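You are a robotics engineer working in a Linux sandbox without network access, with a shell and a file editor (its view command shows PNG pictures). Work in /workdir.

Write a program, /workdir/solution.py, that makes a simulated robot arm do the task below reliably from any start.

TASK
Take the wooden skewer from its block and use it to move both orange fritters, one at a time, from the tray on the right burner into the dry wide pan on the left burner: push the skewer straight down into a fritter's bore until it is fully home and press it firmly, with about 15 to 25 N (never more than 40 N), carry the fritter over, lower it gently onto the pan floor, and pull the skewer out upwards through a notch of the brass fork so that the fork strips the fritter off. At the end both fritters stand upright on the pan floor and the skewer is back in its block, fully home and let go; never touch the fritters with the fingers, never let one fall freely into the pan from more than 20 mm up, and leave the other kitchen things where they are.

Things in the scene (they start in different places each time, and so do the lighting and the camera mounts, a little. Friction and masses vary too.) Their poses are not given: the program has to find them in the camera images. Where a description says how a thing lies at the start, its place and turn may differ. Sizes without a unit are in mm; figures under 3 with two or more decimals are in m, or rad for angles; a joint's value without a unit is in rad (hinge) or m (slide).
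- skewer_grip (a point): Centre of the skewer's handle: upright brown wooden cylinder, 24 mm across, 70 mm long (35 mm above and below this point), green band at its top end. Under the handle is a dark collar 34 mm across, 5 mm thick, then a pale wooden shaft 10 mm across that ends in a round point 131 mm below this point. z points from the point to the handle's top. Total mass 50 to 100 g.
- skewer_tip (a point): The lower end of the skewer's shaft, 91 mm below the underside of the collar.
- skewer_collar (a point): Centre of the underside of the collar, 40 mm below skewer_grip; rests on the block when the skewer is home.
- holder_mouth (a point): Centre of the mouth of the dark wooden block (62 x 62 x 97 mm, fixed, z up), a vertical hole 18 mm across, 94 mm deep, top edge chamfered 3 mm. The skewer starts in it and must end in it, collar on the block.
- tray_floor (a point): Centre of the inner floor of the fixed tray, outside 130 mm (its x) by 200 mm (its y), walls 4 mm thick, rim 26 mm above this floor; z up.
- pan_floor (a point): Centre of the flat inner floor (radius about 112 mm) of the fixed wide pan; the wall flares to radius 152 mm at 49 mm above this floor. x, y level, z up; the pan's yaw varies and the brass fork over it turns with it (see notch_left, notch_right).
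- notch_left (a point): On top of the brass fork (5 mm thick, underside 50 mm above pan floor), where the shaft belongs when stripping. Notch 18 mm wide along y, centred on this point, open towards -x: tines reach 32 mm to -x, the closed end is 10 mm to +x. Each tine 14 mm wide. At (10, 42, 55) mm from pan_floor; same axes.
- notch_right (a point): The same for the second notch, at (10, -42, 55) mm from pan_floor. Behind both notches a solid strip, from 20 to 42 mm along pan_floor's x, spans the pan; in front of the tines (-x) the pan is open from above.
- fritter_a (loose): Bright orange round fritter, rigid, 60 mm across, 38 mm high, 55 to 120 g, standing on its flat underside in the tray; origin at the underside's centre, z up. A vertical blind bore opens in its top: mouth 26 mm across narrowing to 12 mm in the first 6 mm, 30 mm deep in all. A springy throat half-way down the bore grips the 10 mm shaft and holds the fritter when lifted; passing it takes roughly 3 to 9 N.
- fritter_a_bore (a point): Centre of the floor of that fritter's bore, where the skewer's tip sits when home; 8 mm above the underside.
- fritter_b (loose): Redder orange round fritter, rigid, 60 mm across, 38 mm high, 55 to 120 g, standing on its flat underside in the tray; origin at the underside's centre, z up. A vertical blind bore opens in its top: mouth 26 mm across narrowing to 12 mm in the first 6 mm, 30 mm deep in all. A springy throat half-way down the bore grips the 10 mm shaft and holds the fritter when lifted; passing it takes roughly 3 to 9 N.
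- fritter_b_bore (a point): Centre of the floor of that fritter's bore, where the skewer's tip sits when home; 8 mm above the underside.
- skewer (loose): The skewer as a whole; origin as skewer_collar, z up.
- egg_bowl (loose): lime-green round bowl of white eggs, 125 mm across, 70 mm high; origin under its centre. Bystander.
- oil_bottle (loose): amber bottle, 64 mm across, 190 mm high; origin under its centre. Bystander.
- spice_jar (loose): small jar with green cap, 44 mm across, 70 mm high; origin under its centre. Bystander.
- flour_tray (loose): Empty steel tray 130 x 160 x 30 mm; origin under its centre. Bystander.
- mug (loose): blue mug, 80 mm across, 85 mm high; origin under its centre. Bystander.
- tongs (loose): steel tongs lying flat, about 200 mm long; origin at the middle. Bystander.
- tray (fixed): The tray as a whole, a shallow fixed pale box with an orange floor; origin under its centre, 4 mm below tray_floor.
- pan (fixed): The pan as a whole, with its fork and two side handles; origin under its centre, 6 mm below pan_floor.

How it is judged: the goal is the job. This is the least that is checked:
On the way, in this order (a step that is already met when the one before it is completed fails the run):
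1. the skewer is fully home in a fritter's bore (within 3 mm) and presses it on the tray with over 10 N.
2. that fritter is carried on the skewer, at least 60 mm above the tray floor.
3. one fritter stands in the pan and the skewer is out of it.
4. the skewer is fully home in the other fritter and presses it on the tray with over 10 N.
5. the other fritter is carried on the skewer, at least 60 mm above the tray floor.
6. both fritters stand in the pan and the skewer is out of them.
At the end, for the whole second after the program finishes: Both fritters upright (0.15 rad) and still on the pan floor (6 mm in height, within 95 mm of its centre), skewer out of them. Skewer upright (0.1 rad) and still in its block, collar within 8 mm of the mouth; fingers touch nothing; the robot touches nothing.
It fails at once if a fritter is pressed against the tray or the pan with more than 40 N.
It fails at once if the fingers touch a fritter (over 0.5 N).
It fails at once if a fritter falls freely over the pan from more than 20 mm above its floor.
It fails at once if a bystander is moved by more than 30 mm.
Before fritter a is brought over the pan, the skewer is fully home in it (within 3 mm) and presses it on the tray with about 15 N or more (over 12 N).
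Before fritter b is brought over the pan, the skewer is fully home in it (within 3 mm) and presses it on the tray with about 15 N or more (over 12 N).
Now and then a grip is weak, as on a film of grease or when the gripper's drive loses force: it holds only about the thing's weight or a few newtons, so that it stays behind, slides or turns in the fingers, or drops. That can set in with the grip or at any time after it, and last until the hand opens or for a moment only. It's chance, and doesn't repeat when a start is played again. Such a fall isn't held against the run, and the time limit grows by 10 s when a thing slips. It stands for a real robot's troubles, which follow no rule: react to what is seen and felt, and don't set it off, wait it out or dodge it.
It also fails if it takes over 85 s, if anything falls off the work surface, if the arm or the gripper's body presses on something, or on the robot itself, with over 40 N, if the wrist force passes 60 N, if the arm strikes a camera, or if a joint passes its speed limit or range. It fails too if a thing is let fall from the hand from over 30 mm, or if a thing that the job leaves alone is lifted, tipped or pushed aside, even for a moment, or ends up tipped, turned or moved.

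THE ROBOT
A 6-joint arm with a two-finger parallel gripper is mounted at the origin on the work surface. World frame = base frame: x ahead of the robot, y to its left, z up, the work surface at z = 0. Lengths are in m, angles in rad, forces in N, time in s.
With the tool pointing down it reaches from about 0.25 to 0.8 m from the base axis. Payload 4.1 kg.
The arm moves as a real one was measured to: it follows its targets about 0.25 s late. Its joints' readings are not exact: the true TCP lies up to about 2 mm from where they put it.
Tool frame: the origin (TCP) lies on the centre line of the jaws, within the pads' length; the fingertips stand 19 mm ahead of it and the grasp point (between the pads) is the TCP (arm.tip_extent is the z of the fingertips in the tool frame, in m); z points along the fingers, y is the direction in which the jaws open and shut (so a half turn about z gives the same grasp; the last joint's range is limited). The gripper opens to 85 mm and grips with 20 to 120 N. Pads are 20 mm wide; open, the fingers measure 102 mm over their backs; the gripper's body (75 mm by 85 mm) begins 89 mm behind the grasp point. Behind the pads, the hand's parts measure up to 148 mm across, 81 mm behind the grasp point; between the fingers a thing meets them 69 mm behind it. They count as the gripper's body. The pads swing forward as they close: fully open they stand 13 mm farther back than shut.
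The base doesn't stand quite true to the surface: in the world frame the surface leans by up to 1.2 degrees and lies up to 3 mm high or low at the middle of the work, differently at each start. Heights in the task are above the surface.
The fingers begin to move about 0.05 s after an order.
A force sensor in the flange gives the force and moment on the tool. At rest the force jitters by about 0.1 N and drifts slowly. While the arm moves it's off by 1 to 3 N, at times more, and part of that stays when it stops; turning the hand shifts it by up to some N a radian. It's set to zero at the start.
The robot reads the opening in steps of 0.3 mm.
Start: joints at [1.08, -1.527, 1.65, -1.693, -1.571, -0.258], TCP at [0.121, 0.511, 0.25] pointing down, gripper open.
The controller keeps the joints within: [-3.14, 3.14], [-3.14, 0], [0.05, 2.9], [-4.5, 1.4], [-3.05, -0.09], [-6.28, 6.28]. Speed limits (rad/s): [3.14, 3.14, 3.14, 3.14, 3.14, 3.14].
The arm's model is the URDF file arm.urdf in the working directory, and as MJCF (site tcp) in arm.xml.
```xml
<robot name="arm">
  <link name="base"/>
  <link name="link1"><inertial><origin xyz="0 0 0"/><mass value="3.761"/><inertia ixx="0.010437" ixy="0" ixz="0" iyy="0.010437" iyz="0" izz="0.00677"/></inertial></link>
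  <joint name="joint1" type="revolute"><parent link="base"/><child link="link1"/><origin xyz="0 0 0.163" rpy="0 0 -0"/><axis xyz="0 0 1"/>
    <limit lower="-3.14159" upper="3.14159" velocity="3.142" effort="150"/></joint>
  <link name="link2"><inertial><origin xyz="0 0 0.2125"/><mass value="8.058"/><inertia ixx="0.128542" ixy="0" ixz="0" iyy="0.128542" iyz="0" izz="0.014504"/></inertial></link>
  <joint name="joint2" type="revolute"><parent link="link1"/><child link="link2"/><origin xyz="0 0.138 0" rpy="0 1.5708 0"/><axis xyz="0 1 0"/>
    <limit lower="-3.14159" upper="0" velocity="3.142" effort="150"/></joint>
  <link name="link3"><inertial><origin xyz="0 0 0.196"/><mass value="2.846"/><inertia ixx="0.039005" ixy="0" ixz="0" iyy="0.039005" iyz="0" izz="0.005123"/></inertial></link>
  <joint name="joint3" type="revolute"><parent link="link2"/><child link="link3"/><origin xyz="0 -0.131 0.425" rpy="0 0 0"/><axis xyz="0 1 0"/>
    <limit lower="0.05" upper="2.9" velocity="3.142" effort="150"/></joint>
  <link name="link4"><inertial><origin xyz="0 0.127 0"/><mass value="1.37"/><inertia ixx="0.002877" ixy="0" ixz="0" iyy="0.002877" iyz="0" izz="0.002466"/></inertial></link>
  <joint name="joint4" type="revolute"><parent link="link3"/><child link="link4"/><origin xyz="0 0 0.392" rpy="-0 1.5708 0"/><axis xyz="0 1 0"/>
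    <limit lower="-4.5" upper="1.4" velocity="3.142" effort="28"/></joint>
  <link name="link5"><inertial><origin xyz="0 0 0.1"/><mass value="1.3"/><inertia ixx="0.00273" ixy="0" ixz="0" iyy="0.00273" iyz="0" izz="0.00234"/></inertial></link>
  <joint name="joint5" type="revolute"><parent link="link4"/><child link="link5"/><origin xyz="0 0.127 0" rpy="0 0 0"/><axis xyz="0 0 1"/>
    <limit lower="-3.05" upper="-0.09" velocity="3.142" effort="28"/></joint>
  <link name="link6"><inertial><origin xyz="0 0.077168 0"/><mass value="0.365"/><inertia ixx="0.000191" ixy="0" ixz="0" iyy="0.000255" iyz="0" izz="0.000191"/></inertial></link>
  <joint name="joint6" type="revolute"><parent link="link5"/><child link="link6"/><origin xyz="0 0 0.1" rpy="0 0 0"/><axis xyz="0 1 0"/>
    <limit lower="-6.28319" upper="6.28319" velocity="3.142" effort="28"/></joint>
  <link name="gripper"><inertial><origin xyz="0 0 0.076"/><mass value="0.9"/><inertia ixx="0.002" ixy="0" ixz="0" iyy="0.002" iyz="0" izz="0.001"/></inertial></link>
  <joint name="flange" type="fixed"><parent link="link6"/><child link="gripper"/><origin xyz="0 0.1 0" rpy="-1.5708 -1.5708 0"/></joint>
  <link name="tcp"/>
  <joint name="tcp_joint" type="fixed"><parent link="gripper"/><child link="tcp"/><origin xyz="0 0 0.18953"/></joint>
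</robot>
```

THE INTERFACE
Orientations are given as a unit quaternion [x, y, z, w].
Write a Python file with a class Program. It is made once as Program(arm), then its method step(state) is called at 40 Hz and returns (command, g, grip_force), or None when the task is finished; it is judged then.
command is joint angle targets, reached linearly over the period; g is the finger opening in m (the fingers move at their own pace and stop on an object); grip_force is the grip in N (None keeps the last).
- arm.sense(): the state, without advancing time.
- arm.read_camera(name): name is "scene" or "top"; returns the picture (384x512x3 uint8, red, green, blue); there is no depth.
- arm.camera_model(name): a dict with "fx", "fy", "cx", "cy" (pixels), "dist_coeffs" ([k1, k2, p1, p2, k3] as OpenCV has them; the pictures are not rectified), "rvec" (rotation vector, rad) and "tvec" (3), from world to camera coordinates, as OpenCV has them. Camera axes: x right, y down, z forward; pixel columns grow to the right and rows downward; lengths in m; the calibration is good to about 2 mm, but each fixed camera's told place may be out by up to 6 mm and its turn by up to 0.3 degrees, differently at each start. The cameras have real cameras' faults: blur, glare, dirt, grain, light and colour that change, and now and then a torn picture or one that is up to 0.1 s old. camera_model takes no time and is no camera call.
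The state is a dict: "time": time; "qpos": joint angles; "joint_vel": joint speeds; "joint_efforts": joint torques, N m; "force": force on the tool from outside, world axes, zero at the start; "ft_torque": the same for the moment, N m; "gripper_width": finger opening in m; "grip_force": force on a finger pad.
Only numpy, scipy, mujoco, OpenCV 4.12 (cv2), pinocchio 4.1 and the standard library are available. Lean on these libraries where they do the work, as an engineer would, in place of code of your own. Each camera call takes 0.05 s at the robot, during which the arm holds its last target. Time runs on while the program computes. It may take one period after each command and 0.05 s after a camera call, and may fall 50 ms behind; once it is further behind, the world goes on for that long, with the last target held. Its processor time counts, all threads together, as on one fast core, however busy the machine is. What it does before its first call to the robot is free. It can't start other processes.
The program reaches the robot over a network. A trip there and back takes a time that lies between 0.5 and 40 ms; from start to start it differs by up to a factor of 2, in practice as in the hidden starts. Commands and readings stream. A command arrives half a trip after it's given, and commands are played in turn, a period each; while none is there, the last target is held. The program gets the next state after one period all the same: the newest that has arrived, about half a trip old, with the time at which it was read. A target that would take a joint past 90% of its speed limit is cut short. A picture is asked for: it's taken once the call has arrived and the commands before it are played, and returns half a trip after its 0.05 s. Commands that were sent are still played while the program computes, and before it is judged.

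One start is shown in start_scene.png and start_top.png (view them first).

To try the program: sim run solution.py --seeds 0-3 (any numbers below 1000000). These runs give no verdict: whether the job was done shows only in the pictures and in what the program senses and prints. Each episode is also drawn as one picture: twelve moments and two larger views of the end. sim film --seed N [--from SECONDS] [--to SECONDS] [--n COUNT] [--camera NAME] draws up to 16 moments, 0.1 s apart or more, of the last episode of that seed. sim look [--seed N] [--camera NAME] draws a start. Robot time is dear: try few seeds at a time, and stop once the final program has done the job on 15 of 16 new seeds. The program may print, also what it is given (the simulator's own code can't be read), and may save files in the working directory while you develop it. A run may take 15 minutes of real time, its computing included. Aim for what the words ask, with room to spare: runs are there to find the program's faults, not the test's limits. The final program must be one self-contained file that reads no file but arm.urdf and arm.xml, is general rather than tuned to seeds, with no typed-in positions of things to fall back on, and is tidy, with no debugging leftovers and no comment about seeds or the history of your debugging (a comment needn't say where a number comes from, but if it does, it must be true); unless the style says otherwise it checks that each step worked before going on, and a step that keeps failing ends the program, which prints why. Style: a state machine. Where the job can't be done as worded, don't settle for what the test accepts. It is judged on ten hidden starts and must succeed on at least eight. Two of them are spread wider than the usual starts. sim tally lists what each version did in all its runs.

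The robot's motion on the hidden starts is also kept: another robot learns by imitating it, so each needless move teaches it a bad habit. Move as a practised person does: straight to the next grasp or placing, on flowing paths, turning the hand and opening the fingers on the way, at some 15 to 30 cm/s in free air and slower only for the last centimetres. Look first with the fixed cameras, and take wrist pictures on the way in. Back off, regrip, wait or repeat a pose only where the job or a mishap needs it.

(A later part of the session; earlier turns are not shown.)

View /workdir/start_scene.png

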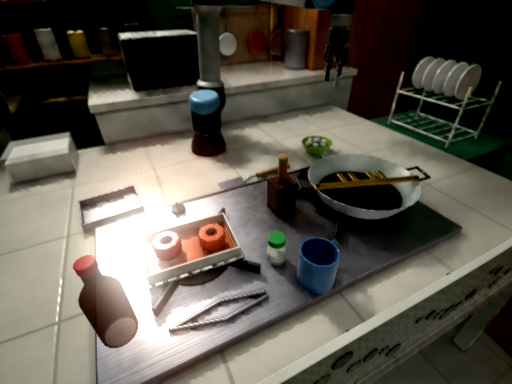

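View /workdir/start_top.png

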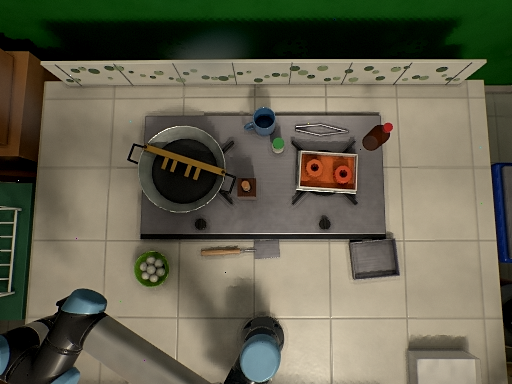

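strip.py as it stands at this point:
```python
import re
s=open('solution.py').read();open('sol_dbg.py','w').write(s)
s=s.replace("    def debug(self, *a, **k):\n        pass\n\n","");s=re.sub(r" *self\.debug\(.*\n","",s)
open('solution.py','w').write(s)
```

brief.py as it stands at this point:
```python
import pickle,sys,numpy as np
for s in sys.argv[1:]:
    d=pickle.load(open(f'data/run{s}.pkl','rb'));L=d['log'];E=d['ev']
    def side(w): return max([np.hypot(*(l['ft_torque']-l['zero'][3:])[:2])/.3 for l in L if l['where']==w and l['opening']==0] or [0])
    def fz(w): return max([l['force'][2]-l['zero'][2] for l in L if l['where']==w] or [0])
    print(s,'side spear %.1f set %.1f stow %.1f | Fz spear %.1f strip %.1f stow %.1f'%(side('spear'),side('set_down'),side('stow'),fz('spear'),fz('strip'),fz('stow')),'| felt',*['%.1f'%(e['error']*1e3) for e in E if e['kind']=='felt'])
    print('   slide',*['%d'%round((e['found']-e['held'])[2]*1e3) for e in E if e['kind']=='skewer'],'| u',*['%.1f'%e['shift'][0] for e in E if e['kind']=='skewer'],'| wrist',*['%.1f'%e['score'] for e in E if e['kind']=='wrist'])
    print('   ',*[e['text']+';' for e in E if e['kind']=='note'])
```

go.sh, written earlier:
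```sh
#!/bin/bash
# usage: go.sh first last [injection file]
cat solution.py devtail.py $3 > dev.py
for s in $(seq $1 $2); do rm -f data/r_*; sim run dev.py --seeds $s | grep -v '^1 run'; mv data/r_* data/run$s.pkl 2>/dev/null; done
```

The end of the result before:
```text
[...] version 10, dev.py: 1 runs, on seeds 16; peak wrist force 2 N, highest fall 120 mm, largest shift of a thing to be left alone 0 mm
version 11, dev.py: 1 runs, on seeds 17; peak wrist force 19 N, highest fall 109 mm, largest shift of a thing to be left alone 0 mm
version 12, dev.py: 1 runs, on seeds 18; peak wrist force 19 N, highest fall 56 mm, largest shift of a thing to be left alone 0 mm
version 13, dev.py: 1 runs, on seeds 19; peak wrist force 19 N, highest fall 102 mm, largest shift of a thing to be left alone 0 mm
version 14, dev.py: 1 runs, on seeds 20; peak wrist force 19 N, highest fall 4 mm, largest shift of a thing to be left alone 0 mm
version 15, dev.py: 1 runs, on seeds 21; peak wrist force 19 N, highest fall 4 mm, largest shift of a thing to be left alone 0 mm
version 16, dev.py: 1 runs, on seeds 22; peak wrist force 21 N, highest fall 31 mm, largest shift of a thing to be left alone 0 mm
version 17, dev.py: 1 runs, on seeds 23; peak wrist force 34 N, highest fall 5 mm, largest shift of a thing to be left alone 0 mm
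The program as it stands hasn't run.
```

```bash
cd /workdir && . ./inj.sh; inj 24 "[('approach',1,0.0,'fritter 2',(7,3,0)),('approach',2,0.3,'block',(-11,0,0))]"
```

```text
seed 24: ran (42.29 s, 0.43 s of it while the program computed)
  peaks (forces smoothed over 0.04 s; joint_speed as a share of its limit): {'wrist_N': 20.43, 'joint_speed': 0.23}
    INJECT ('approach', 1, 0.0, 'fritter 2', (7, 3, 0))
    At 22.7 s the tip missed the bore.
    INJECT ('approach', 2, 0.3, 'block', (-11, 0, 0))
    At 37.1 s the tip missed the block's hole.
    Done: both fritters are in the pan and the skewer is in its block.
24 side spear 5.9 set 0.6 stow 5.2 | Fz spear 19.6 strip 7.4 stow 23.3 | felt -1.5 -1.8 -1.8 -1.5 1.1
   slide -5 -3 -4 0 -3 -3 -1 -5 -3 -3 -3 -1 | u -1.0 0.0 -0.2 -0.6 -0.4 0.0 0.2 0.4 -0.2 -0.2 -0.6 -0.2 | wrist 1.5 1.9
    in tray 1.33 on skewer 2.00; in tray 1.41 on skewer 1.96; standing 3.02 [0.5 2. ];
```

```bash
cd /workdir && python strip.py && awk 'length>120' solution.py; grep -n -i -e debug -e seed solution.py; python -m pyflakes solution.py 2>&1 | head; md5sum solution.py; sim run solution.py --seeds 200-203
```

```text
aa8ea987bec4935373c555caca2e3196  solution.py
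seed 200: ran (42.87 s, 0.48 s of it while the program computed)
  peaks (forces smoothed over 0.04 s; joint_speed as a share of its limit): {'wrist_N': 18.39, 'joint_speed': 0.22}
  printed:
    At 5.3 s the grip faltered.
    At 5.7 s the grip is too weak to take the skewer.
    At 7.8 s the grip faltered.
    At 8.2 s the grip is too weak to take the skewer.
    Done: both fritters are in the pan and the skewer is in its block.
seed 201: ran (38.26 s, 0.51 s of it while the program computed)
  peaks (forces smoothed over 0.04 s; joint_speed as a share of its limit): {'wrist_N': 19.32, 'joint_speed': 0.26}
  printed:
    Done: both fritters are in the pan and the skewer is in its block.
seed 202: ran (41.97 s, 0.53 s of it while the program computed)
  peaks (forces smoothed over 0.04 s; joint_speed as a share of its limit): {'wrist_N': 19.18, 'joint_speed': 0.24}
  printed:
    At 4.8 s the grip faltered.
    At 5.2 s the grip is too weak to take the skewer.
    Done: both fritters are in the pan and the skewer is in its block.
seed 203: ran (18.11 s, 0.47 s of it while the program computed)
  peaks (forces smoothed over 0.04 s; joint_speed as a share of its limit): {'wrist_N': 35.5, 'joint_speed': 0.25}
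  printed:
    At 8.1 s the tip missed the bore.
    At 9.6 s the tip missed the bore.
    At 13.4 s the tip stopped short of the bore's floor.
    At 15.1 s the tip missed the bore.
    Stopped: the tip missed the bore, 4 times over.
seed 200 drawn, picture: /workdir/pics/film_64_200.png
seed 201 drawn, picture: /workdir/pics/film_64_201.png
seed 202 drawn, picture: /workdir/pics/film_64_202.png
seed 203 drawn, picture: /workdir/pics/film_64_203.png
4 run
```

View /workdir/pics/film_64_203.png

```bash
cd /workdir && cp solution.py final_v1.py && cp sol_dbg.py solution.py && ./go.sh 203 203; python brief.py 203; cat devtail.py seg.py gl.py rep.py
```

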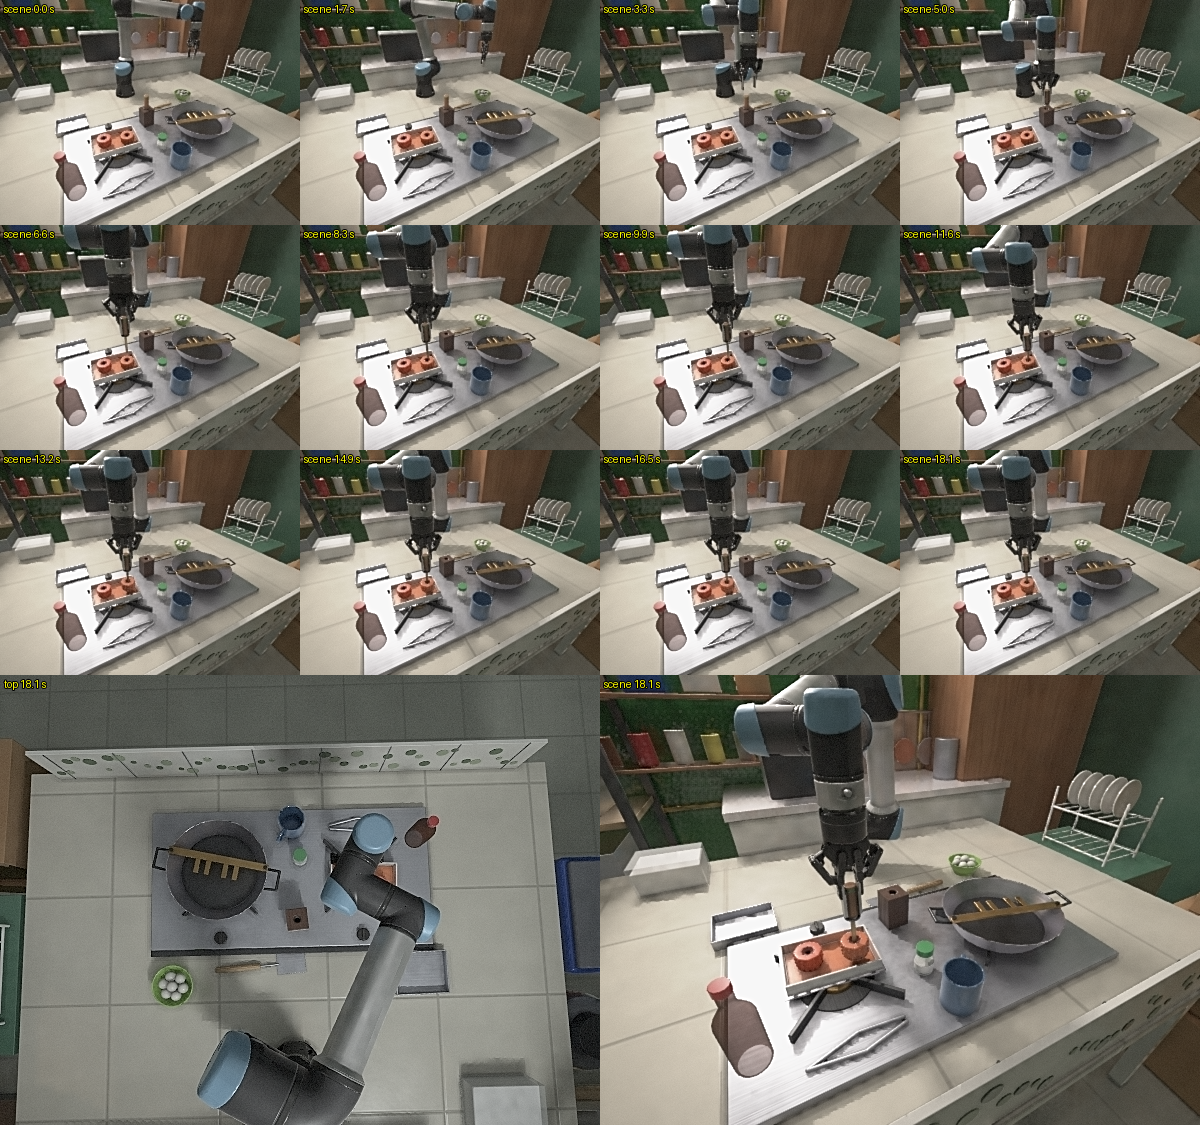

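```text
seed 203: ran (14.32 s, 0.54 s of it while the program computed)
  peaks (forces smoothed over 0.04 s; joint_speed as a share of its limit): {'wrist_N': 46.0, 'joint_speed': 0.25}
    At 8.1 s the tip missed the bore.
    At 9.7 s the tip missed the bore.
    At 11.3 s the tip missed the bore.
    Stopped: the tip missed the bore, 4 times over.
203 side spear 12.6 set 0.0 stow 0.0 | Fz spear 43.3 strip 0.0 stow 0.0 | felt
   slide -5 -5 -5 -7 -15 14 | u -0.6 0.6 -2.6 -2.6 -1.2 -1.6 | wrist 1.4 1.4
   

import pickle as _pk, time as _tm, inspect as _in
_Base = Program
class _Arm:
    def __init__(s, arm, o): s.a, s.o = arm, o
    def __getattr__(s, n): return getattr(s.a, n)
    def read_camera(s, n):
        im = s.a.read_camera(n); st = s.a.sense()
        s.o.frames.append(dict(name=n, img=im, time=st['time'], state=s.o.where())); return im
class Program(_Base):
    def __init__(s, arm):
        s.frames, s.log, s.ev = [], [], []
        super().__init__(_Arm(arm, s))
    def where(s):
        f = s.machine.gi_frame
        st = f.f_locals.get('state') if f else None
        return getattr(st, '__name__', '-')
    def debug(s, kind, **k):
        k.pop('picture', None); k['frame'] = len(s.frames) - 1; k['kind'] = kind; k['state'] = s.where(); s.ev.append(k)
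    def inject(s, st, out): return out
    def step(s, st):
        out = super().step(st)
        if out is not None: out = s.inject(st, out)
        s.log.append(dict(st, where=s.where(), target=s.hand.target.copy(), tcp=s.hand.pose[0], zero=s.hand.zero, opening=s.hand.opening, mean=s.belief.mean.copy()))
        if out is None or st['time'] > 84 and not hasattr(s, 'saved'):
            s.saved = 1
            n = '/workdir/data/r_%f.pkl' % _tm.time()
            _pk.dump(dict(log=s.log, frames=s.frames, ev=s.ev, slots=s.belief.slots, pan=s.pan_axes, cam={n: s.arm.camera_model(n) for n in s.cameras}), open(n, 'wb'))
        return out
import pickle,sys,numpy as np
np.set_printoptions(precision=2,suppress=True,linewidth=200)
d=pickle.load(open(f'data/run{sys.argv[1]}.pkl','rb'));a,b=map(float,sys.argv[2:4]);k=int(sys.argv[4]) if len(sys.argv)>4 else 2
for l in [l for l in d['log'] if a<=l['time']<=b][::k]: print('%.2f'%l['time'],l['where'],(l['tcp']*1e3).round(1),((l['target']-l['tcp'])*1e3).round(1),(l['force']-l['zero'][:3]).round(1),l['ft_torque'],'%.1f %.0f'%(l['gripper_width']*1e3,l['grip_force']))
import pickle,sys,cv2,numpy as np
rows=[]
for s in sys.argv[1:]:
    d=pickle.load(open(f'data/run{s}.pkl','rb'));row=[]
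    for e in [e for e in d['ev'] if e['kind']=='skewer'][:10]:
        im=cv2.copyMakeBorder(d['frames'][e['frame']]['img'][...,::-1],60,60,60,60,0);o=e['outline'].reshape(-1,2)+60;u,v=((o.max(0)+o.min(0))/2).astype(int);f=4
        c=cv2.resize(im[v-55:v+55,u-24:u+24],None,fx=f,fy=f,interpolation=cv2.INTER_CUBIC);c0=c.copy()
        for p in o[::2]: cv2.circle(c,tuple(map(int,((p-[u-24,v-55]+.5)*f-.5).round())),0,(255,255,0),2)
        row.append(c)
    row+=[row[0]*0]*(10-len(row));rows.append(np.hstack(row))
cv2.imwrite('pics/z.png',np.vstack(rows))
import pickle,sys,numpy as np
np.set_printoptions(precision=1,suppress=True,linewidth=200)
for s in sys.argv[1:]:
    d=pickle.load(open(f'data/run{s}.pkl','rb'));L=d['log'];print('== seed',s)
    segs=[]
    for l in L:
        if not segs or segs[-1][0]['where']!=l['where']: segs.append([])
        segs[-1].append(l)
    for g in segs:
        F=np.array([l['force']-l['zero'][:3] for l in g])
        print('  %-13s %5.1f Fz %5.1f..%5.1f  Fxy %4.1f  w %.1f grip %.0f..%.0f'%(g[0]['where'],g[0]['time'],F[:,2].min(),F[:,2].max(),np.hypot(F[:,0],F[:,1]).max(),g[-1]['gripper_width']*1e3,min(l['grip_force'] for l in g),g[-1]['grip_force']),g[-1]['mean'][d['slots']['held']]*1e3,end=' ')
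        for e in d['ev']:
            if 'time' not in e: e['time']=None
        print()
    for e in d['ev']:
        if e['kind']=='skewer': print('    ',e['state'],'skewer %.2f'%e['score'],(e['found']-e['held'])*1e3,e['shift'])
        if e['kind']=='note': print('    ',e['state'],e['text'])
        if e['kind']=='felt': print('    ',e['state'],'felt',e['name'],'%.1f'%(e['error']*1e3))
        if e['kind']=='wrist': print('    ',e['state'],e['name'],'%.2f'%e['score'],e['drift'])
    print('   cams',L[-1]['mean'][:12]*1e3)
```

```bash
cd /workdir && python rep.py 203; python seg.py 203 6.6 14.3 3; python gl.py 203; python - <<'E'
import pickle,numpy as np
np.set_printoptions(precision=1,suppress=True,linewidth=220)
d=pickle.load(open('data/run203.pkl','rb'));print(d['slots'])
last=None
for l in d['log']:
    m=l['mean']
    if last is None or np.abs(m-last).max()>1e-5: print('%.2f'%l['time'],l['where'],m[:28]*1e3)
    last=m
E
```

View /workdir/pics/z.png

```text
== seed 203
  survey          0.0 Fz   0.0..  0.0  Fxy  0.0  w 85.4 grip 0..0 [0. 0. 0. 0.] 
  reach           0.9 Fz  -1.4..  2.0  Fxy  3.3  w 60.1 grip 0..0 [0. 0. 0. 0.] 
  grasp           3.7 Fz  -0.5..  1.4  Fxy  0.9  w 22.4 grip 0..51 [0. 0. 0. 0.] 
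  draw            4.7 Fz  -2.6..  0.0  Fxy  1.6  w 21.9 grip 78..78 [-0.2 -0.  34.7 -0.3] 
  approach        5.3 Fz  -1.1..  1.5  Fxy  2.4  w 21.9 grip 78..78 [-0.7  0.2 34.9  0.4] 
  spear           7.0 Fz -15.7.. 43.3  Fxy  9.0  w 21.2 grip 78..118 [20.4  0.1 34.   0.2] 
  -              13.0 Fz -11.7..-11.7  Fxy  2.2  w 21.2 grip 118..118 [20.4  0.1 34.   0.2] 
     reach top 1.35 [-0.   0.2]
     reach scene 1.41 [0.1 1.5]
     draw skewer 0.00 [ 0.   0.  -4.7  0. ] [-0.6 -0.2]
     approach skewer 0.00 [-0.   0.  -4.9  0. ] [ 0.6 -0.6]
     spear skewer 0.00 [-0.   0.  -5.2  0. ] [-2.6  0. ]
     spear skewer 0.00 [-0.   0.  -7.2  0. ] [-2.6  0.6]
     spear skewer 0.00 [ -0.    0.  -15.1   0. ] [-1.2  0.6]
     spear skewer 0.00 [ 0.  0. 14.  0.] [-1.6 -0.6]
   cams [ 3.7 -3.6 -4.7 -0.1 -0.1 -2.3  4.9 -4.1  3.7  0.1  0.4  2.2]
6.60 approach [ 568.2 -161.7  262.4] [  0.2  -0.6 -15.6] [0.4 0.4 0.4] [-0.12 -0.09  0.02] 21.9 78
6.67 approach [ 569.5 -163.4  253.5] [ -1.    1.  -15.7] [-0.  -0.4  0.1] [-0.12 -0.08  0.02] 21.9 78
6.75 approach [ 569.8 -163.8  244.2] [ -1.3   1.4 -15.4] [ 0.3 -0.  -0.1] [-0.07 -0.04  0.02] 21.9 78
6.83 approach [ 569.6 -163.5  235. ] [ -1.1   1.1 -15.1] [-0.1  0.3 -0.1] [-0.04 -0.03  0.02] 21.9 78
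6.90 approach [ 569.3 -163.2  225.9] [ -0.8   0.8 -13.5] [-1.3  0.4  0.2] [-0.05 -0.    0.02] 21.9 78
6.97 spear [ 568.8 -162.7  212. ] [-0.4  0.3 -3.8] [-0.3  0.4 -0.7] [-0.08 -0.02  0.02] 21.9 78
7.10 spear [ 568.6 -162.6  207.1] [-0.2 -0.1 -2.6] [ 0.4  0.4 -0.5] [-0.05 -0.03  0.01] 21.9 78
7.17 spear [ 568.8 -162.8  204.8] [-0.1  0.  -0.2] [-2.9  1.6 17.1] [ 0.87  1.68 -0.  ] 21.9 80
7.25 spear [ 569.4 -163.3  204.1] [-0.4  0.3  2.5] [-4.4  1.5 32.8] [ 0.92  2.22 -0.  ] 21.9 82
7.33 spear [ 569.2 -163.2  204.4] [-0.2  0.3  7.6] [-1.9 -0.  10.1] [0.09 1.32 0.01] 21.9 80
7.40 spear [ 568.6 -162.9  206. ] [ 0.3 -0.  12. ] [ 0.8 -0.  -8.6] [-0.05 -0.01  0.02] 21.9 78
7.47 spear [ 568.7 -162.9  211.4] [ 0.2 -0.  12.6] [ 1.4 -0.7 -8.3] [-0.07 -0.03  0.  ] 21.9 78
7.55 spear [ 568.9 -162.9  218.2] [ 0.   0.  10.1] [ 1.1 -0.8 -7.3] [-0.06 -0.03  0.02] 21.9 78
7.62 spear [ 569.1 -163.   224.6] [-0.1  0.1  4.9] [ 1.8 -0.5 -7. ] [-0.08 -0.02  0.02] 21.9 78
7.70 spear [ 569.1 -163.   228.9] [-0.2  0.1  0.6] [ 1.1 -0.5 -6.4] [-0.08 -0.03  0.  ] 21.9 78
7.78 spear [ 569.1 -163.   230.3] [-0.1  0.1 -0.8] [ 1.1 -0.8 -6.8] [-0.07 -0.03  0.  ] 21.9 78
7.85 spear [ 569.  -162.9  230.2] [-0.   0.  -0.8] [ 1.  -0.7 -7.3] [-0.06 -0.03  0.02] 21.9 78
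7.92 spear [ 568.9 -162.9  230. ] [ 0.   0.  -0.5] [ 1.3 -0.6 -7.4] [-0.07 -0.01  0.01] 21.9 78
8.16 spear [ 568.9 -162.9  229.5] [ 0.1  0.4 -1.1] [ 1.5 -0.9 -7.3] [-0.07 -0.02  0.01] 21.9 78
8.23 spear [ 568.9 -162.8  229.3] [ 0.1  1.5 -4. ] [ 1.4 -1.1 -7.2] [-0.09 -0.02  0.01] 21.9 78
8.31 spear [ 569.  -162.3  227.8] [ 0.2  2.3 -6. ] [ 1.1 -1.1 -6.4] [-0.08 -0.04  0.02] 21.9 78
8.38 spear [ 569.1 -161.2  224.7] [ 0.2  2.4 -6.4] [ 1.5 -0.6 -6.6] [-0.07 -0.01  0.02] 21.9 78
8.46 spear [ 569.2 -159.8  221.1] [ 0.2  2.4 -6.3] [ 1.2 -0.8 -6.5] [-0.03 -0.04  0.  ] 21.9 78
8.53 spear [ 569.3 -158.5  217.4] [ 0.2  2.3 -6.1] [ 1.4 -0.8 -6.6] [-0.06 -0.02  0.01] 21.9 78
8.61 spear [ 569.5 -157.1  213.7] [ 0.2  2.2 -5.9] [ 1.4 -0.7 -6.6] [-0.06 -0.02  0.01] 21.9 78
8.68 spear [ 569.6 -155.8  210.1] [ 0.2  2.2 -5.8] [ 1.7 -0.5 -6.2] [-0.1  -0.    0.02] 21.9 78
8.76 spear [ 570.4 -155.1  208.4] [0.  0.  0.6] [-4.3  0.1 30.6] [-0.13  2.14 -0.  ] 21.9 82
8.83 spear [ 570.6 -154.6  206.9] [-0.2 -0.5  5. ] [-2.5 -3.8 15.1] [-2.04  1.27  0.01] 21.9 80
8.91 spear [ 570.1 -154.7  207.1] [ 0.2 -0.4 10.7] [ 0.1 -2.1 -6.4] [-1.01  0.08  0.02] 21.9 78
8.98 spear [ 570.  -154.3  210.6] [ 0.4 -0.8 13.3] [ 0.9  0.5 -9.5] [-0.06 -0.04  0.01] 21.9 78
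9.06 spear [ 570.3 -154.6  217.1] [ 0.1 -0.5 12.6] [ 0.6  0.9 -8.7] [-0.07 -0.04  0.  ] 21.9 78
9.13 spear [ 570.4 -154.9  224.1] [-0.  -0.2  8.7] [-0.1  0.6 -9.3] [-0.08 -0.02  0.  ] 21.9 78
9.21 spear [ 570.5 -155.   230.1] [-0.1 -0.1  3.2] [ 0.7  0.  -8.6] [-0.07 -0.02  0.03] 21.9 78
9.28 spear [ 570.5 -155.1  233.4] [-0.2  0.  -0.1] [ 0.5  0.4 -9. ] [-0.09 -0.02  0.01] 21.9 78
9.36 spear [ 570.5 -155.1  234.2] [-0.1 -0.  -0.8] [ 0.5  0.1 -8.9] [-0.08 -0.04 -0.  ] 21.9 78
9.43 spear [ 570.4 -155.1  234. ] [-0.  -0.  -0.6] [ 0.7  0.4 -8.9] [-0.06 -0.03  0.  ] 21.9 78
9.51 spear [ 570.4 -155.1  233.7] [ 0.  -0.  -0.4] [ 0.8  0.3 -8.7] [-0.06 -0.04  0.01] 21.9 78
9.74 spear [ 570.3 -155.1  233.4] [-0.   0.4 -2. ] [ 0.6  0.1 -9. ] [-0.05 -0.03  0.  ] 21.9 78
9.82 spear [ 570.4 -154.9  232.8] [-0.2  1.  -5.2] [ 0.8 -0.1 -8.5] [-0.08 -0.02  0.  ] 21.9 78
9.89 spear [ 570.3 -154.6  230.6] [-0.3  1.3 -6.6] [ 0.5  0.2 -8.5] [-0.09 -0.03 -0.01] 21.9 78
9.97 spear [ 570.2 -153.9  227. ] [-0.3  1.3 -6.8] [ 1.  -0.1 -8.7] [-0.06 -0.03  0.01] 21.9 78
10.04 spear [ 570.  -153.1  223.1] [-0.3  1.3 -6.6] [ 0.5  0.3 -8.5] [-0.06 -0.02  0.02] 21.9 78
10.12 spear [ 569.8 -152.4  219.2] [-0.3  1.3 -6.4] [ 0.3  0.2 -8.9] [-0.06 -0.03  0.01] 21.9 78
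10.19 spear [ 569.7 -151.6  215.4] [-0.3  1.2 -6.2] [ 0.5  0.3 -8.8] [-0.07 -0.02  0.02] 21.9 78
10.27 spear [ 569.5 -150.9  211.6] [-0.3  1.2 -6.1] [ 0.5 -0.4 -8.4] [-0.06 -0.03 -0.  ] 21.9 78
10.34 spear [ 569.8 -150.4  208.5] [-0.6  1.5 -6.8] [-1.9  1.  19.8] [ 0.3   1.16 -0.01] 21.9 81
10.42 spear [ 570.5 -150.5  207.4] [-0.3  0.1  1.6] [-4.8 -0.  43.3] [-0.09  2.54 -0.02] 21.9 85
10.49 spear [ 570.1 -150.8  206.1] [0.1 0.4 7.2] [-0.2 -9.   3.5] [-3.65  0.68  0.03] 21.9 80
10.57 spear [ 569.7 -150.3  207.1] [ 0.5 -0.1 12.2] [  1.5  -0.4 -15.3] [-0.21 -0.02  0.  ] 21.9 78
10.64 spear [ 569.8 -149.9  211.8] [ 0.5 -0.5 13.5] [  1.4  -0.1 -15.4] [-0.05 -0.02  0.01] 21.9 78
10.72 spear [ 570.1 -150.1  218.8] [ 0.2 -0.3 11.9] [  1.6   0.2 -14.3] [-0.06 -0.04  0.02] 21.9 78
10.79 spear [ 570.3 -150.3  225.6] [-0.  -0.1  7.1] [  1.7  -0.4 -13.9] [-0.07 -0.02  0.01] 21.9 78
10.87 spear [ 570.4 -150.4  231. ] [-0.1  0.   1.8] [  1.1  -0.3 -13.3] [-0.09 -0.03  0.  ] 21.9 78
10.94 spear [ 570.4 -150.4  233.3] [-0.1  0.  -0.5] [  1.1   0.  -13.6] [-0.09 -0.03  0.01] 21.9 78
11.02 spear [ 570.3 -150.4  233.6] [-0.1  0.  -0.8] [  1.1   0.1 -13.9] [-0.06 -0.03  0.01] 21.9 78
11.09 spear [ 570.3 -150.4  233.3] [ 0.  -0.  -0.5] [  0.9  -0.3 -14.2] [-0.06 -0.03  0.01] 21.9 78
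11.17 spear [ 570.2 -150.4  232.8] [ 0.3 -0.  -0.6] [  1.   -0.2 -14.2] [-0.06 -0.04  0.02] 21.9 78
11.40 spear [ 570.3 -150.4  232.7] [ 1.4 -0.2 -2.9] [  1.1   0.2 -14. ] [-0.07 -0.01  0.04] 21.2 118
11.47 spear [ 570.8 -150.4  231.9] [ 2.5 -0.3 -5.3] [  0.8   0.2 -13.7] [-0.07 -0.01  0.01] 21.2 118
11.55 spear [ 572.  -150.6  229.4] [ 2.9 -0.3 -6.2] [  1.1  -0.1 -14. ] [-0.06 -0.01  0.01] 21.2 118
11.62 spear [ 573.6 -150.7  225.9] [ 2.9 -0.3 -6.1] [  0.9  -0.2 -13.6] [-0.06 -0.02  0.02] 21.2 118
11.70 spear [ 575.2 -150.9  222.3] [ 2.9 -0.3 -5.9] [  0.9  -0.1 -14. ] [-0.06 -0.03  0.  ] 21.2 118
11.78 spear [ 576.9 -151.1  218.8] [ 2.8 -0.3 -5.7] [  0.9   0.4 -13.9] [-0.08 -0.05  0.01] 21.2 118
11.85 spear [ 578.6 -151.2  215.3] [ 2.7 -0.3 -5.6] [  1.   -0.1 -13.5] [-0.06 -0.03  0.01] 21.2 118
11.93 spear [ 580.2 -151.4  211.9] [ 2.7 -0.3 -5.6] [  1.6   0.3 -14. ] [-0.06 -0.03  0.  ] 21.2 118
12.00 spear [ 582.  -151.6  209. ] [ 2.5 -0.2 -6. ] [-2.5  2.8 10.8] [ 0.95  1.58 -0.  ] 21.2 121
12.07 spear [ 584.4 -152.1  207.9] [-0.9  0.2  1.6] [-3.3  4.2 37. ] [ 2.06  2.47 -0.05] 21.2 123
12.15 spear [ 585.4 -152.3  207.7] [-1.9  0.4  6.1] [-0.8  0.8 21.5] [ 0.59  1.48 -0.02] 21.2 122
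12.22 spear [ 584.5 -152.2  208.7] [-1.   0.3 11.1] [  2.5  -2.3 -12.3] [-0.27 -0.1  -0.01] 21.2 118
12.30 spear [ 583.9 -151.9  212.7] [-0.3 -0.  13.1] [  1.7  -1.3 -12. ] [-0.05 -0.02 -0.  ] 21.2 118
12.38 spear [ 583.8 -151.9  219.5] [-0.3  0.  11.8] [  1.4  -1.7 -11.2] [-0.07 -0.03  0.02] 21.2 118
12.45 spear [ 583.8 -152.   226.3] [-0.3  0.1  7. ] [  2.3  -0.9 -11.3] [-0.06 -0.02  0.  ] 21.2 118
12.53 spear [ 583.8 -152.   231.5] [-0.3  0.1  1.8] [  2.   -1.2 -11.6] [-0.08 -0.02  0.01] 21.2 118
12.60 spear [ 583.8 -152.   233.8] [-0.2  0.1 -0.5] [  1.9  -1.2 -11.6] [-0.07 -0.01  0.01] 21.2 118
12.68 spear [ 583.6 -151.9  234.1] [-0.1  0.  -0.8] [  2.1  -1.3 -11.7] [-0.07 -0.03  0.01] 21.2 118
12.75 spear [ 583.6 -151.9  233.9] [-0.   0.  -0.6] [  2.   -1.3 -11.5] [-0.08 -0.03  0.01] 21.2 118
12.82 spear [ 583.5 -151.9  233.3] [0. 0. 0.] [  1.9  -1.4 -11.8] [-0.06 -0.02  0.  ] 21.2 118
{'top': slice(np.int64(0), np.int64(6), None), 'scene': slice(np.int64(6), np.int64(12), None), 'held': slice(np.int64(12), np.int64(16), None), 'fritter 1': slice(np.int64(16), np.int64(19), None), 'fritter 2': slice(np.int64(19), np.int64(22), None), 'pan': slice(np.int64(22), np.int64(25), None), 'block': slice(np.int64(25), np.int64(28), None), 'handle': slice(np.int64(28), np.int64(31), None), 'tip': slice(np.int64(31), np.int64(34), None)}
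0.00 survey [0. 0. 0. 0. 0. 0. 0. 0. 0. 0. 0. 0. 0. 0. 0. 0. 0. 0. 0. 0. 0. 0. 0. 0. 0. 0. 0. 0.]
0.88 reach [  -2.8    0.7   -3.    -1.    -1.8   -1.6    2.9   -0.8    3.    -0.2   -0.1    1.9    0.     0.     0.     0.   560.4 -158.1   55.8  533.5 -259.2   56.6  590.2  230.6   39.8  435.7   -8.9  107.4]
3.71 grasp [   3.7   -3.6   -4.6    0.3   -0.1   -2.     4.5   -3.7    3.5    0.1    0.3    1.8    0.     0.     0.     0.   567.9 -162.9   61.8  541.1 -263.1   62.6  597.   222.9   45.3  443.7  -14.8  112. ]
4.67 draw [   3.7   -3.6   -4.6    0.3   -0.1   -2.     4.6   -3.7    3.5    0.1    0.3    1.8   -0.2   -0.    34.7   -0.3  567.9 -162.9   61.8  541.1 -263.1   62.6  597.   222.9   45.3  443.7  -14.8  112. ]
5.29 approach [   3.7   -3.6   -4.5   -0.    -0.2   -2.1    4.6   -3.5    3.5   -0.     0.4    1.9   -0.7    0.2   34.9    0.4  567.8 -162.6   61.6  541.  -262.8   62.4  596.9  223.3   45.1  443.5  -14.4  111.8]
6.97 spear [   3.6   -3.6   -4.4    0.2   -0.2   -2.     4.9   -4.     3.5    0.2    0.4    2.1   -0.5    0.    35.2    0.1  567.9 -163.    61.3  541.1 -263.2   62.1  597.   223.2   44.7  443.5  -14.7  111.5]
7.97 spear [   3.7   -3.6   -4.6   -0.    -0.1   -2.3    5.    -4.2    3.6    0.2    0.4    2.2   -0.6    0.1   35.2    0.2  569.3 -151.8   61.1  541.1 -263.1   62.   596.9  223.4   44.6  443.5  -14.6  111.5]
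9.53 spear [   3.7   -3.6   -4.7   -0.1   -0.1   -2.3    4.9   -4.2    3.7    0.1    0.4    2.2   13.4    0.1   35.1    0.2  582.5 -148.4   60.7  541.  -263.1   61.7  596.9  223.4   44.7  443.5  -14.5  111.6]
11.17 spear [   3.7   -3.6   -4.7   -0.1   -0.1   -2.3    4.9   -4.1    3.7    0.1    0.4    2.1   -7.6    0.1   20.     0.2  586.2 -152.8   60.7  541.  -263.1   61.7  596.9  223.4   44.7  443.5  -14.5  111.6]
12.82 spear [   3.7   -3.6   -4.7   -0.1   -0.1   -2.3    4.9   -4.1    3.7    0.1    0.4    2.2   20.4    0.1   34.     0.2  589.1 -147.7   60.7  541.  -263.1   61.7  596.9  223.4   44.7  443.5  -14.5  111.6]
```

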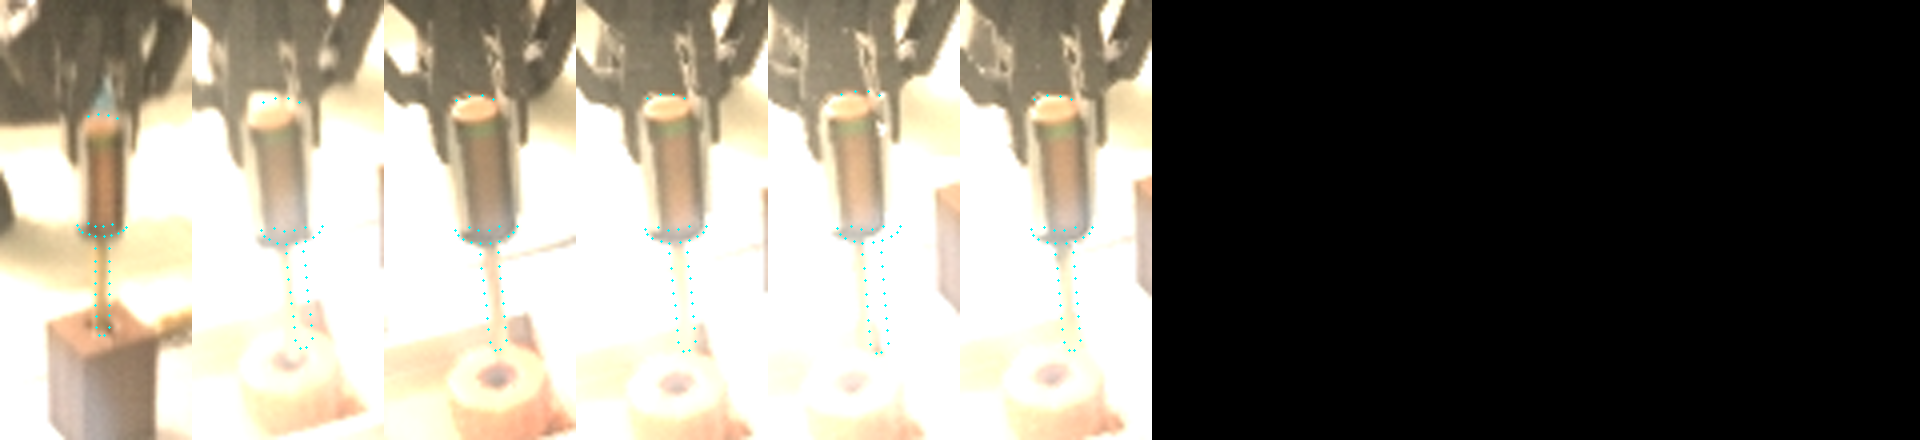

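```bash
cd /workdir && cat stress.py; ls data | tr '\n' ' '; python - <<'E'
import pickle,numpy as np,glob,cv2
np.set_printoptions(precision=1,suppress=True,linewidth=220)
d=pickle.load(open('data/run203.pkl','rb'))
F=d['frames']
cv2.imwrite('pics/z.png',cv2.resize(np.hstack([F[0]['img'],F[3]['img']])[...,::-1],None,fx=1.9,fy=1.9,interpolation=cv2.INTER_CUBIC))
for f in sorted(glob.glob('data/run*.pkl')):
    d=pickle.load(open(f,'rb'));S=d['slots']
    if 'fritter 1' not in S: continue
    m=d['log'][-1]['mean']*1e3
    m0=[l for l in d['log'] if l['where']=='grasp'][0]['mean']*1e3
    a,b,p,k=(m[S[n]] for n in('fritter 1','fritter 2','pan','block'))
    print(f,a,b,p,k,'tray-pan %.1f'%((a[2]+b[2])/2-38-p[2]),'first',np.array([(m0-m)[S[n]][2] for n in ('fritter 1','pan','block')]), 'blk %.1f'%(k[2]-((a[2]+b[2])/2-38+p[2])/2))
E
```

View /workdir/pics/z.png

```text
import pickle,glob,sys
from solution import *
from multiprocessing import Pool
def frames(f):
    d=pickle.load(open(f,'rb'))
    if 'img' in d: return d['cam'],{n:d['img'][n][:3] for n in d['img']}
    return d['cam'],{'top':[x['img'] for x in d['frames'][:3]],'scene':[x['img'] for x in d['frames'][3:6]]}
def deg(ims,r):
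    g=np.exp(r.uniform(-.6,.45))*np.exp(r.uniform(-.12,.12,3));b=r.uniform(.01,.9);n=r.uniform(0,8);yy,xx=np.mgrid[:384,:512]
    gl=r.uniform(0,110)*np.exp(-((xx-r.uniform(150,380))**2+(yy-r.uniform(130,260))**2)/2/r.uniform(25,90)**2)[...,None]
    return [np.clip(cv2.GaussianBlur(i.astype('f4'),(0,0),b)*g+gl+r.normal(0,n,i.shape),0,255).astype('u1') for i in ims]
def one(f):
    cam,I=frames(f);r=np.random.default_rng(len(f)+sum(map(ord,f)));out=[]
    get=lambda I:find_landmarks(*(Picture(Camera(cam[n]),I[n]) for n in('top','scene')))
    m0=get(I)
    for k in range(4):
        m=get({n:deg(I[n],r) for n in I})
        out.append(None if m is None else [round(float(np.abs(m[k].pixels[n]-m0[k].pixels[n]).max()),1) for k in m for n in('top','scene')])
    return f,out
if __name__=='__main__':
    R=Pool(4).map(one,glob.glob('data/s*.pkl')+glob.glob('data/run1??.pkl'));A=[]
    for f,o in R:
        for x in o:
            if x is None or max(x)>1.5: print(f,x)
            if x: A.append(x)
    print(len(A),np.percentile(A,95,axis=0))
probe4.pkl run0.pkl run1.pkl run10.pkl run100.pkl run101.pkl run102.pkl run103.pkl run104.pkl run105.pkl run106.pkl run107.pkl run108.pkl run109.pkl run11.pkl run110.pkl run111.pkl run12.pkl run13.pkl run14.pkl run15.pkl run16.pkl run17.pkl run18.pkl run19.pkl run2.pkl run20.pkl run203.pkl run21.pkl run22.pkl run23.pkl run24.pkl run3.pkl run4.pkl run5.pkl run6.pkl run7.pkl run8.pkl run9.pkl s0.pkl s1.pkl s10.pkl s11.pkl s12.pkl s13.pkl s14.pkl s15.pkl s16.pkl s17.pkl s18.pkl s19.pkl s2.pkl s3.pkl s4.pkl s5.pkl s6.pkl s7.pkl s8.pkl s9.pkl data/run0.pkl [ 552.7 -185.1   93.4] [ 605.5 -271.    93. ] [590.4 210.6  62.7] [511.8 -31.6 126.5] tray-pan -7.5 first [ 0.5  3.8 -0.1] blk 67.6
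data/run1.pkl [ 556.2 -196.3   82.8] [ 539.9 -283.2   83.2] [583.4 249.8  46.5] [558.3 -35.5 113.7] tray-pan -1.6 first [0.4 4.2 0.2] blk 68.0
data/run10.pkl [ 547.6 -211.3   85.6] [ 579.3 -294.5   84.8] [611.1 211.   52.7] [487.9 -24.6 119.2] tray-pan -5.6 first [-0.6  2.7  0. ] blk 69.2
data/run100.pkl [ 583.2 -187.1   87.2] [ 611.1 -275.8   87.2] [601.6 230.1  51.2] [446.5  25.3 118.7] tray-pan -2.0 first [ 0.  -0.1 -1.2] blk 68.5
data/run101.pkl [ 570.7 -168.6   86.4] [ 543.6 -260.4   86.6] [606.1 218.   49.2] [469.9  34.9 113. ] tray-pan -0.6 first [ 0.7  1.1 -1.7] blk 64.2
data/run102.pkl [ 591.7 -191.3   84. ] [ 587.8 -285.3   83.5] [560.1 229.4  53.4] [462.3 -28.2 116.5] tray-pan -7.6 first [-0.1  0.1 -1.8] blk 66.9
data/run103.pkl [ 585.2 -205.1   84.9] [ 584.9 -296.2   84.8] [569.2 211.1  50.4] [568.3 -37.  115.5] tray-pan -3.6 first [ 0.6  2.  -0. ] blk 66.8
data/run104.pkl [ 563.6 -172.3   82.3] [ 562.2 -270.5   81.8] [601.8 233.8  50.6] [464.4  10.4 115.6] tray-pan -6.5 first [ 0.3  0.1 -1.6] blk 68.3
data/run105.pkl [ 549.1 -208.4   90.8] [ 543.2 -301.    90.8] [592.7 249.9  54.5] [425.9  48.3 121.9] tray-pan -1.7 first [1.4 3.4 0.9] blk 68.2
data/run106.pkl [ 605.6 -218.1   86.4] [ 594.8 -310.4   85.8] [609.4 200.9  56.1] [432.8  34.8 117.9] tray-pan -8.1 first [ 0.3  3.2 -0.7] blk 65.8
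data/run107.pkl [ 537.8 -208.3   87.4] [ 579.4 -297.7   87.6] [592.1 223.5  49.4] [565.4 -38.8 116.7] tray-pan 0.1 first [-1.3 -0.7 -0.4] blk 67.2
data/run108.pkl [ 533.2 -214.3   89.4] [ 546.2 -310.    89. ] [599.3 229.9  59.1] [510.8 -34.7 121. ] tray-pan -7.8 first [ 1.1 -0.9 -1.4] blk 65.8
data/run109.pkl [ 550.9 -214.9   95.3] [ 573.4 -301.9   96.1] [582.3 243.5  52.1] [447.  -16.3 120.7] tray-pan 5.6 first [ 0.7 -0.5 -1.4] blk 65.8
data/run11.pkl [ 567.  -185.5   84.6] [ 514.6 -262.8   84.6] [557.  225.4  46.8] [582.2  -2.5 114.3] tray-pan -0.2 first [1.8 2.3 0.1] blk 67.6
data/run110.pkl [ 518.  -174.3   83.7] [ 532.5 -268.2   83.7] [604.1 226.1  51.9] [484.8   2.6 114.1] tray-pan -6.2 first [ 0.4 -0.7 -3.6] blk 65.3
data/run111.pkl [ 566.2 -210.    90. ] [ 576.5 -307.2   90.5] [561.2 208.8  51.5] [475.7 -40.9 119. ] tray-pan 0.7 first [ 1.3  0.9 -0. ] blk 67.1
data/run12.pkl [ 572.  -207.7   87. ] [ 519.2 -292.4   87.1] [566.6 248.9  47.6] [486.2 -12.8 114.7] tray-pan 1.5 first [2.3 2.  0.1] blk 66.4
data/run13.pkl [ 552.9 -164.    83.4] [ 502.4 -255.2   83.5] [606.3 244.5  49.4] [448.5  -3.4 116.1] tray-pan -4.0 first [ 4.2  3.6 -0. ] blk 68.7
data/run14.pkl [ 546.9 -191.4   88.2] [ 582.9 -277.4   88.5] [597.7 220.   50.1] [576.1 -57.8 117.4] tray-pan 0.3 first [-0.2  0.6 -2.4] blk 67.2
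data/run15.pkl [ 575.8 -198.4   82.7] [ 564.4 -296.1   82.3] [592.3 240.   53.1] [446.6  15.4 114.4] tray-pan -8.6 first [-2.1 -0.9 -1.2] blk 65.6
data/run16.pkl [ 561.1 -212.3   88.6] [ 568.3 -306.4   88.8] [587.1 222.8  51.4] [465.8  -3.3 117.3] tray-pan -0.7 first [0.3 0.2 0.2] blk 66.3
data/run17.pkl [ 550.4 -197.5   80.9] [ 565.6 -290.9   80.8] [602.2 209.6  57. ] [426.2  48.1 114.6] tray-pan -14.2 first [ 0.6  0.3 -0.1] blk 64.6
data/run18.pkl [ 585.7 -192.2   89.6] [ 609.1 -275.8   89.4] [575.1 236.2  54.6] [619.9   2.4 121.6] tray-pan -3.1 first [-1.2 -0.2  0.6] blk 68.5
data/run19.pkl [ 540.1 -171.8   87.9] [ 548.3 -273.6   87.9] [573.5 244.6  57.8] [508.8 -27.4 119.2] tray-pan -7.9 first [1.  0.1 0.7] blk 65.3
data/run2.pkl [ 580.1 -182.3   90.7] [ 549.3 -270.1   90.3] [628.9 179.3  60.7] [581.2 -52.4 123.7] tray-pan -8.2 first [-3.5 -1.6 -5.2] blk 67.1
data/run20.pkl [ 534.8 -200.1   89.9] [ 585.  -291.5   90.6] [563.1 230.1  51.7] [567.9 -24.5 118. ] tray-pan 0.5 first [-1.2 -6.1 -3.1] blk 66.0
data/run203.pkl [ 589.1 -147.7   60.7] [ 541.  -263.1   61.7] [596.9 223.4  44.7] [443.5 -14.5 111.6] tray-pan -21.5 first [1.1 0.6 0.4] blk 77.7
data/run21.pkl [ 579.4 -161.3   92. ] [ 577.8 -265.9   92.3] [604.3 229.   52.7] [565.9 -21.6 120.8] tray-pan 1.4 first [-1.3 -2.4 -2.4] blk 67.3
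data/run22.pkl [ 526.3 -170.3   87.4] [ 576.9 -256.3   87.7] [575.3 211.8  48.4] [506.  -47.6 116.6] tray-pan 1.1 first [ 0.3  1.6 -1.3] blk 67.7
data/run23.pkl [ 569.9 -170.2   94.2] [ 537.5 -262.3   95. ] [590.9 233.5  56.3] [427.1 -38.7 121.3] tray-pan 0.2 first [-1.8 -3.4 -3.5] blk 64.8
data/run24.pkl [ 569.6 -204.3   82.6] [ 564.5 -292.6   82. ] [567.9 219.9  54.2] [524.4 -47.7 115.4] tray-pan -9.9 first [2.5 4.2 0.6] blk 66.2
data/run3.pkl [ 557.2 -201.8   89.8] [ 520.8 -286.4   89.4] [556.1 209.5  57.2] [488.5 -44.3 120.3] tray-pan -5.6 first [-2.7 -2.8 -5.5] blk 65.9
data/run4.pkl [ 578.3 -200.7   94.9] [ 552.9 -284.4   95. ] [608.9 220.6  65.1] [467.6 -33.2 126.4] tray-pan -8.1 first [ 0.  -4.2 -0.5] blk 65.4
data/run5.pkl [ 559.5 -205.1   88.2] [ 515.3 -280.9   87.7] [598.3 236.   61.5] [563.4 -59.9 121.8] tray-pan -11.5 first [-5.4 -3.3 -6.7] blk 66.1
data/run6.pkl [ 607.2 -191.4   92.9] [ 579.2 -270.4   93. ] [585.7 212.7  59.3] [458.8 -35.5 126.5] tray-pan -4.4 first [-2.1 -1.1 -2.9] blk 69.4
data/run7.pkl [ 539.5 -178.8   91.9] [ 555.3 -270.7   91.7] [591.7 242.9  60.9] [437.7 -25.5 119.2] tray-pan -7.1 first [0. 0. 0.] blk 61.9
data/run8.pkl [ 597.5 -191.5   79.8] [ 568.4 -286.4   80.2] [571.7 251.3  43.8] [489.5  30.5 110.9] tray-pan -1.9 first [ 2.6  1.4 -0.1] blk 67.9
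data/run9.pkl [ 540.3 -179.2   94.6] [ 594.2 -253.    94.6] [605.  211.6  56.1] [489.2  11.9 125.1] tray-pan 0.6 first [-2.3  0.4 -2.7] blk 68.7
```

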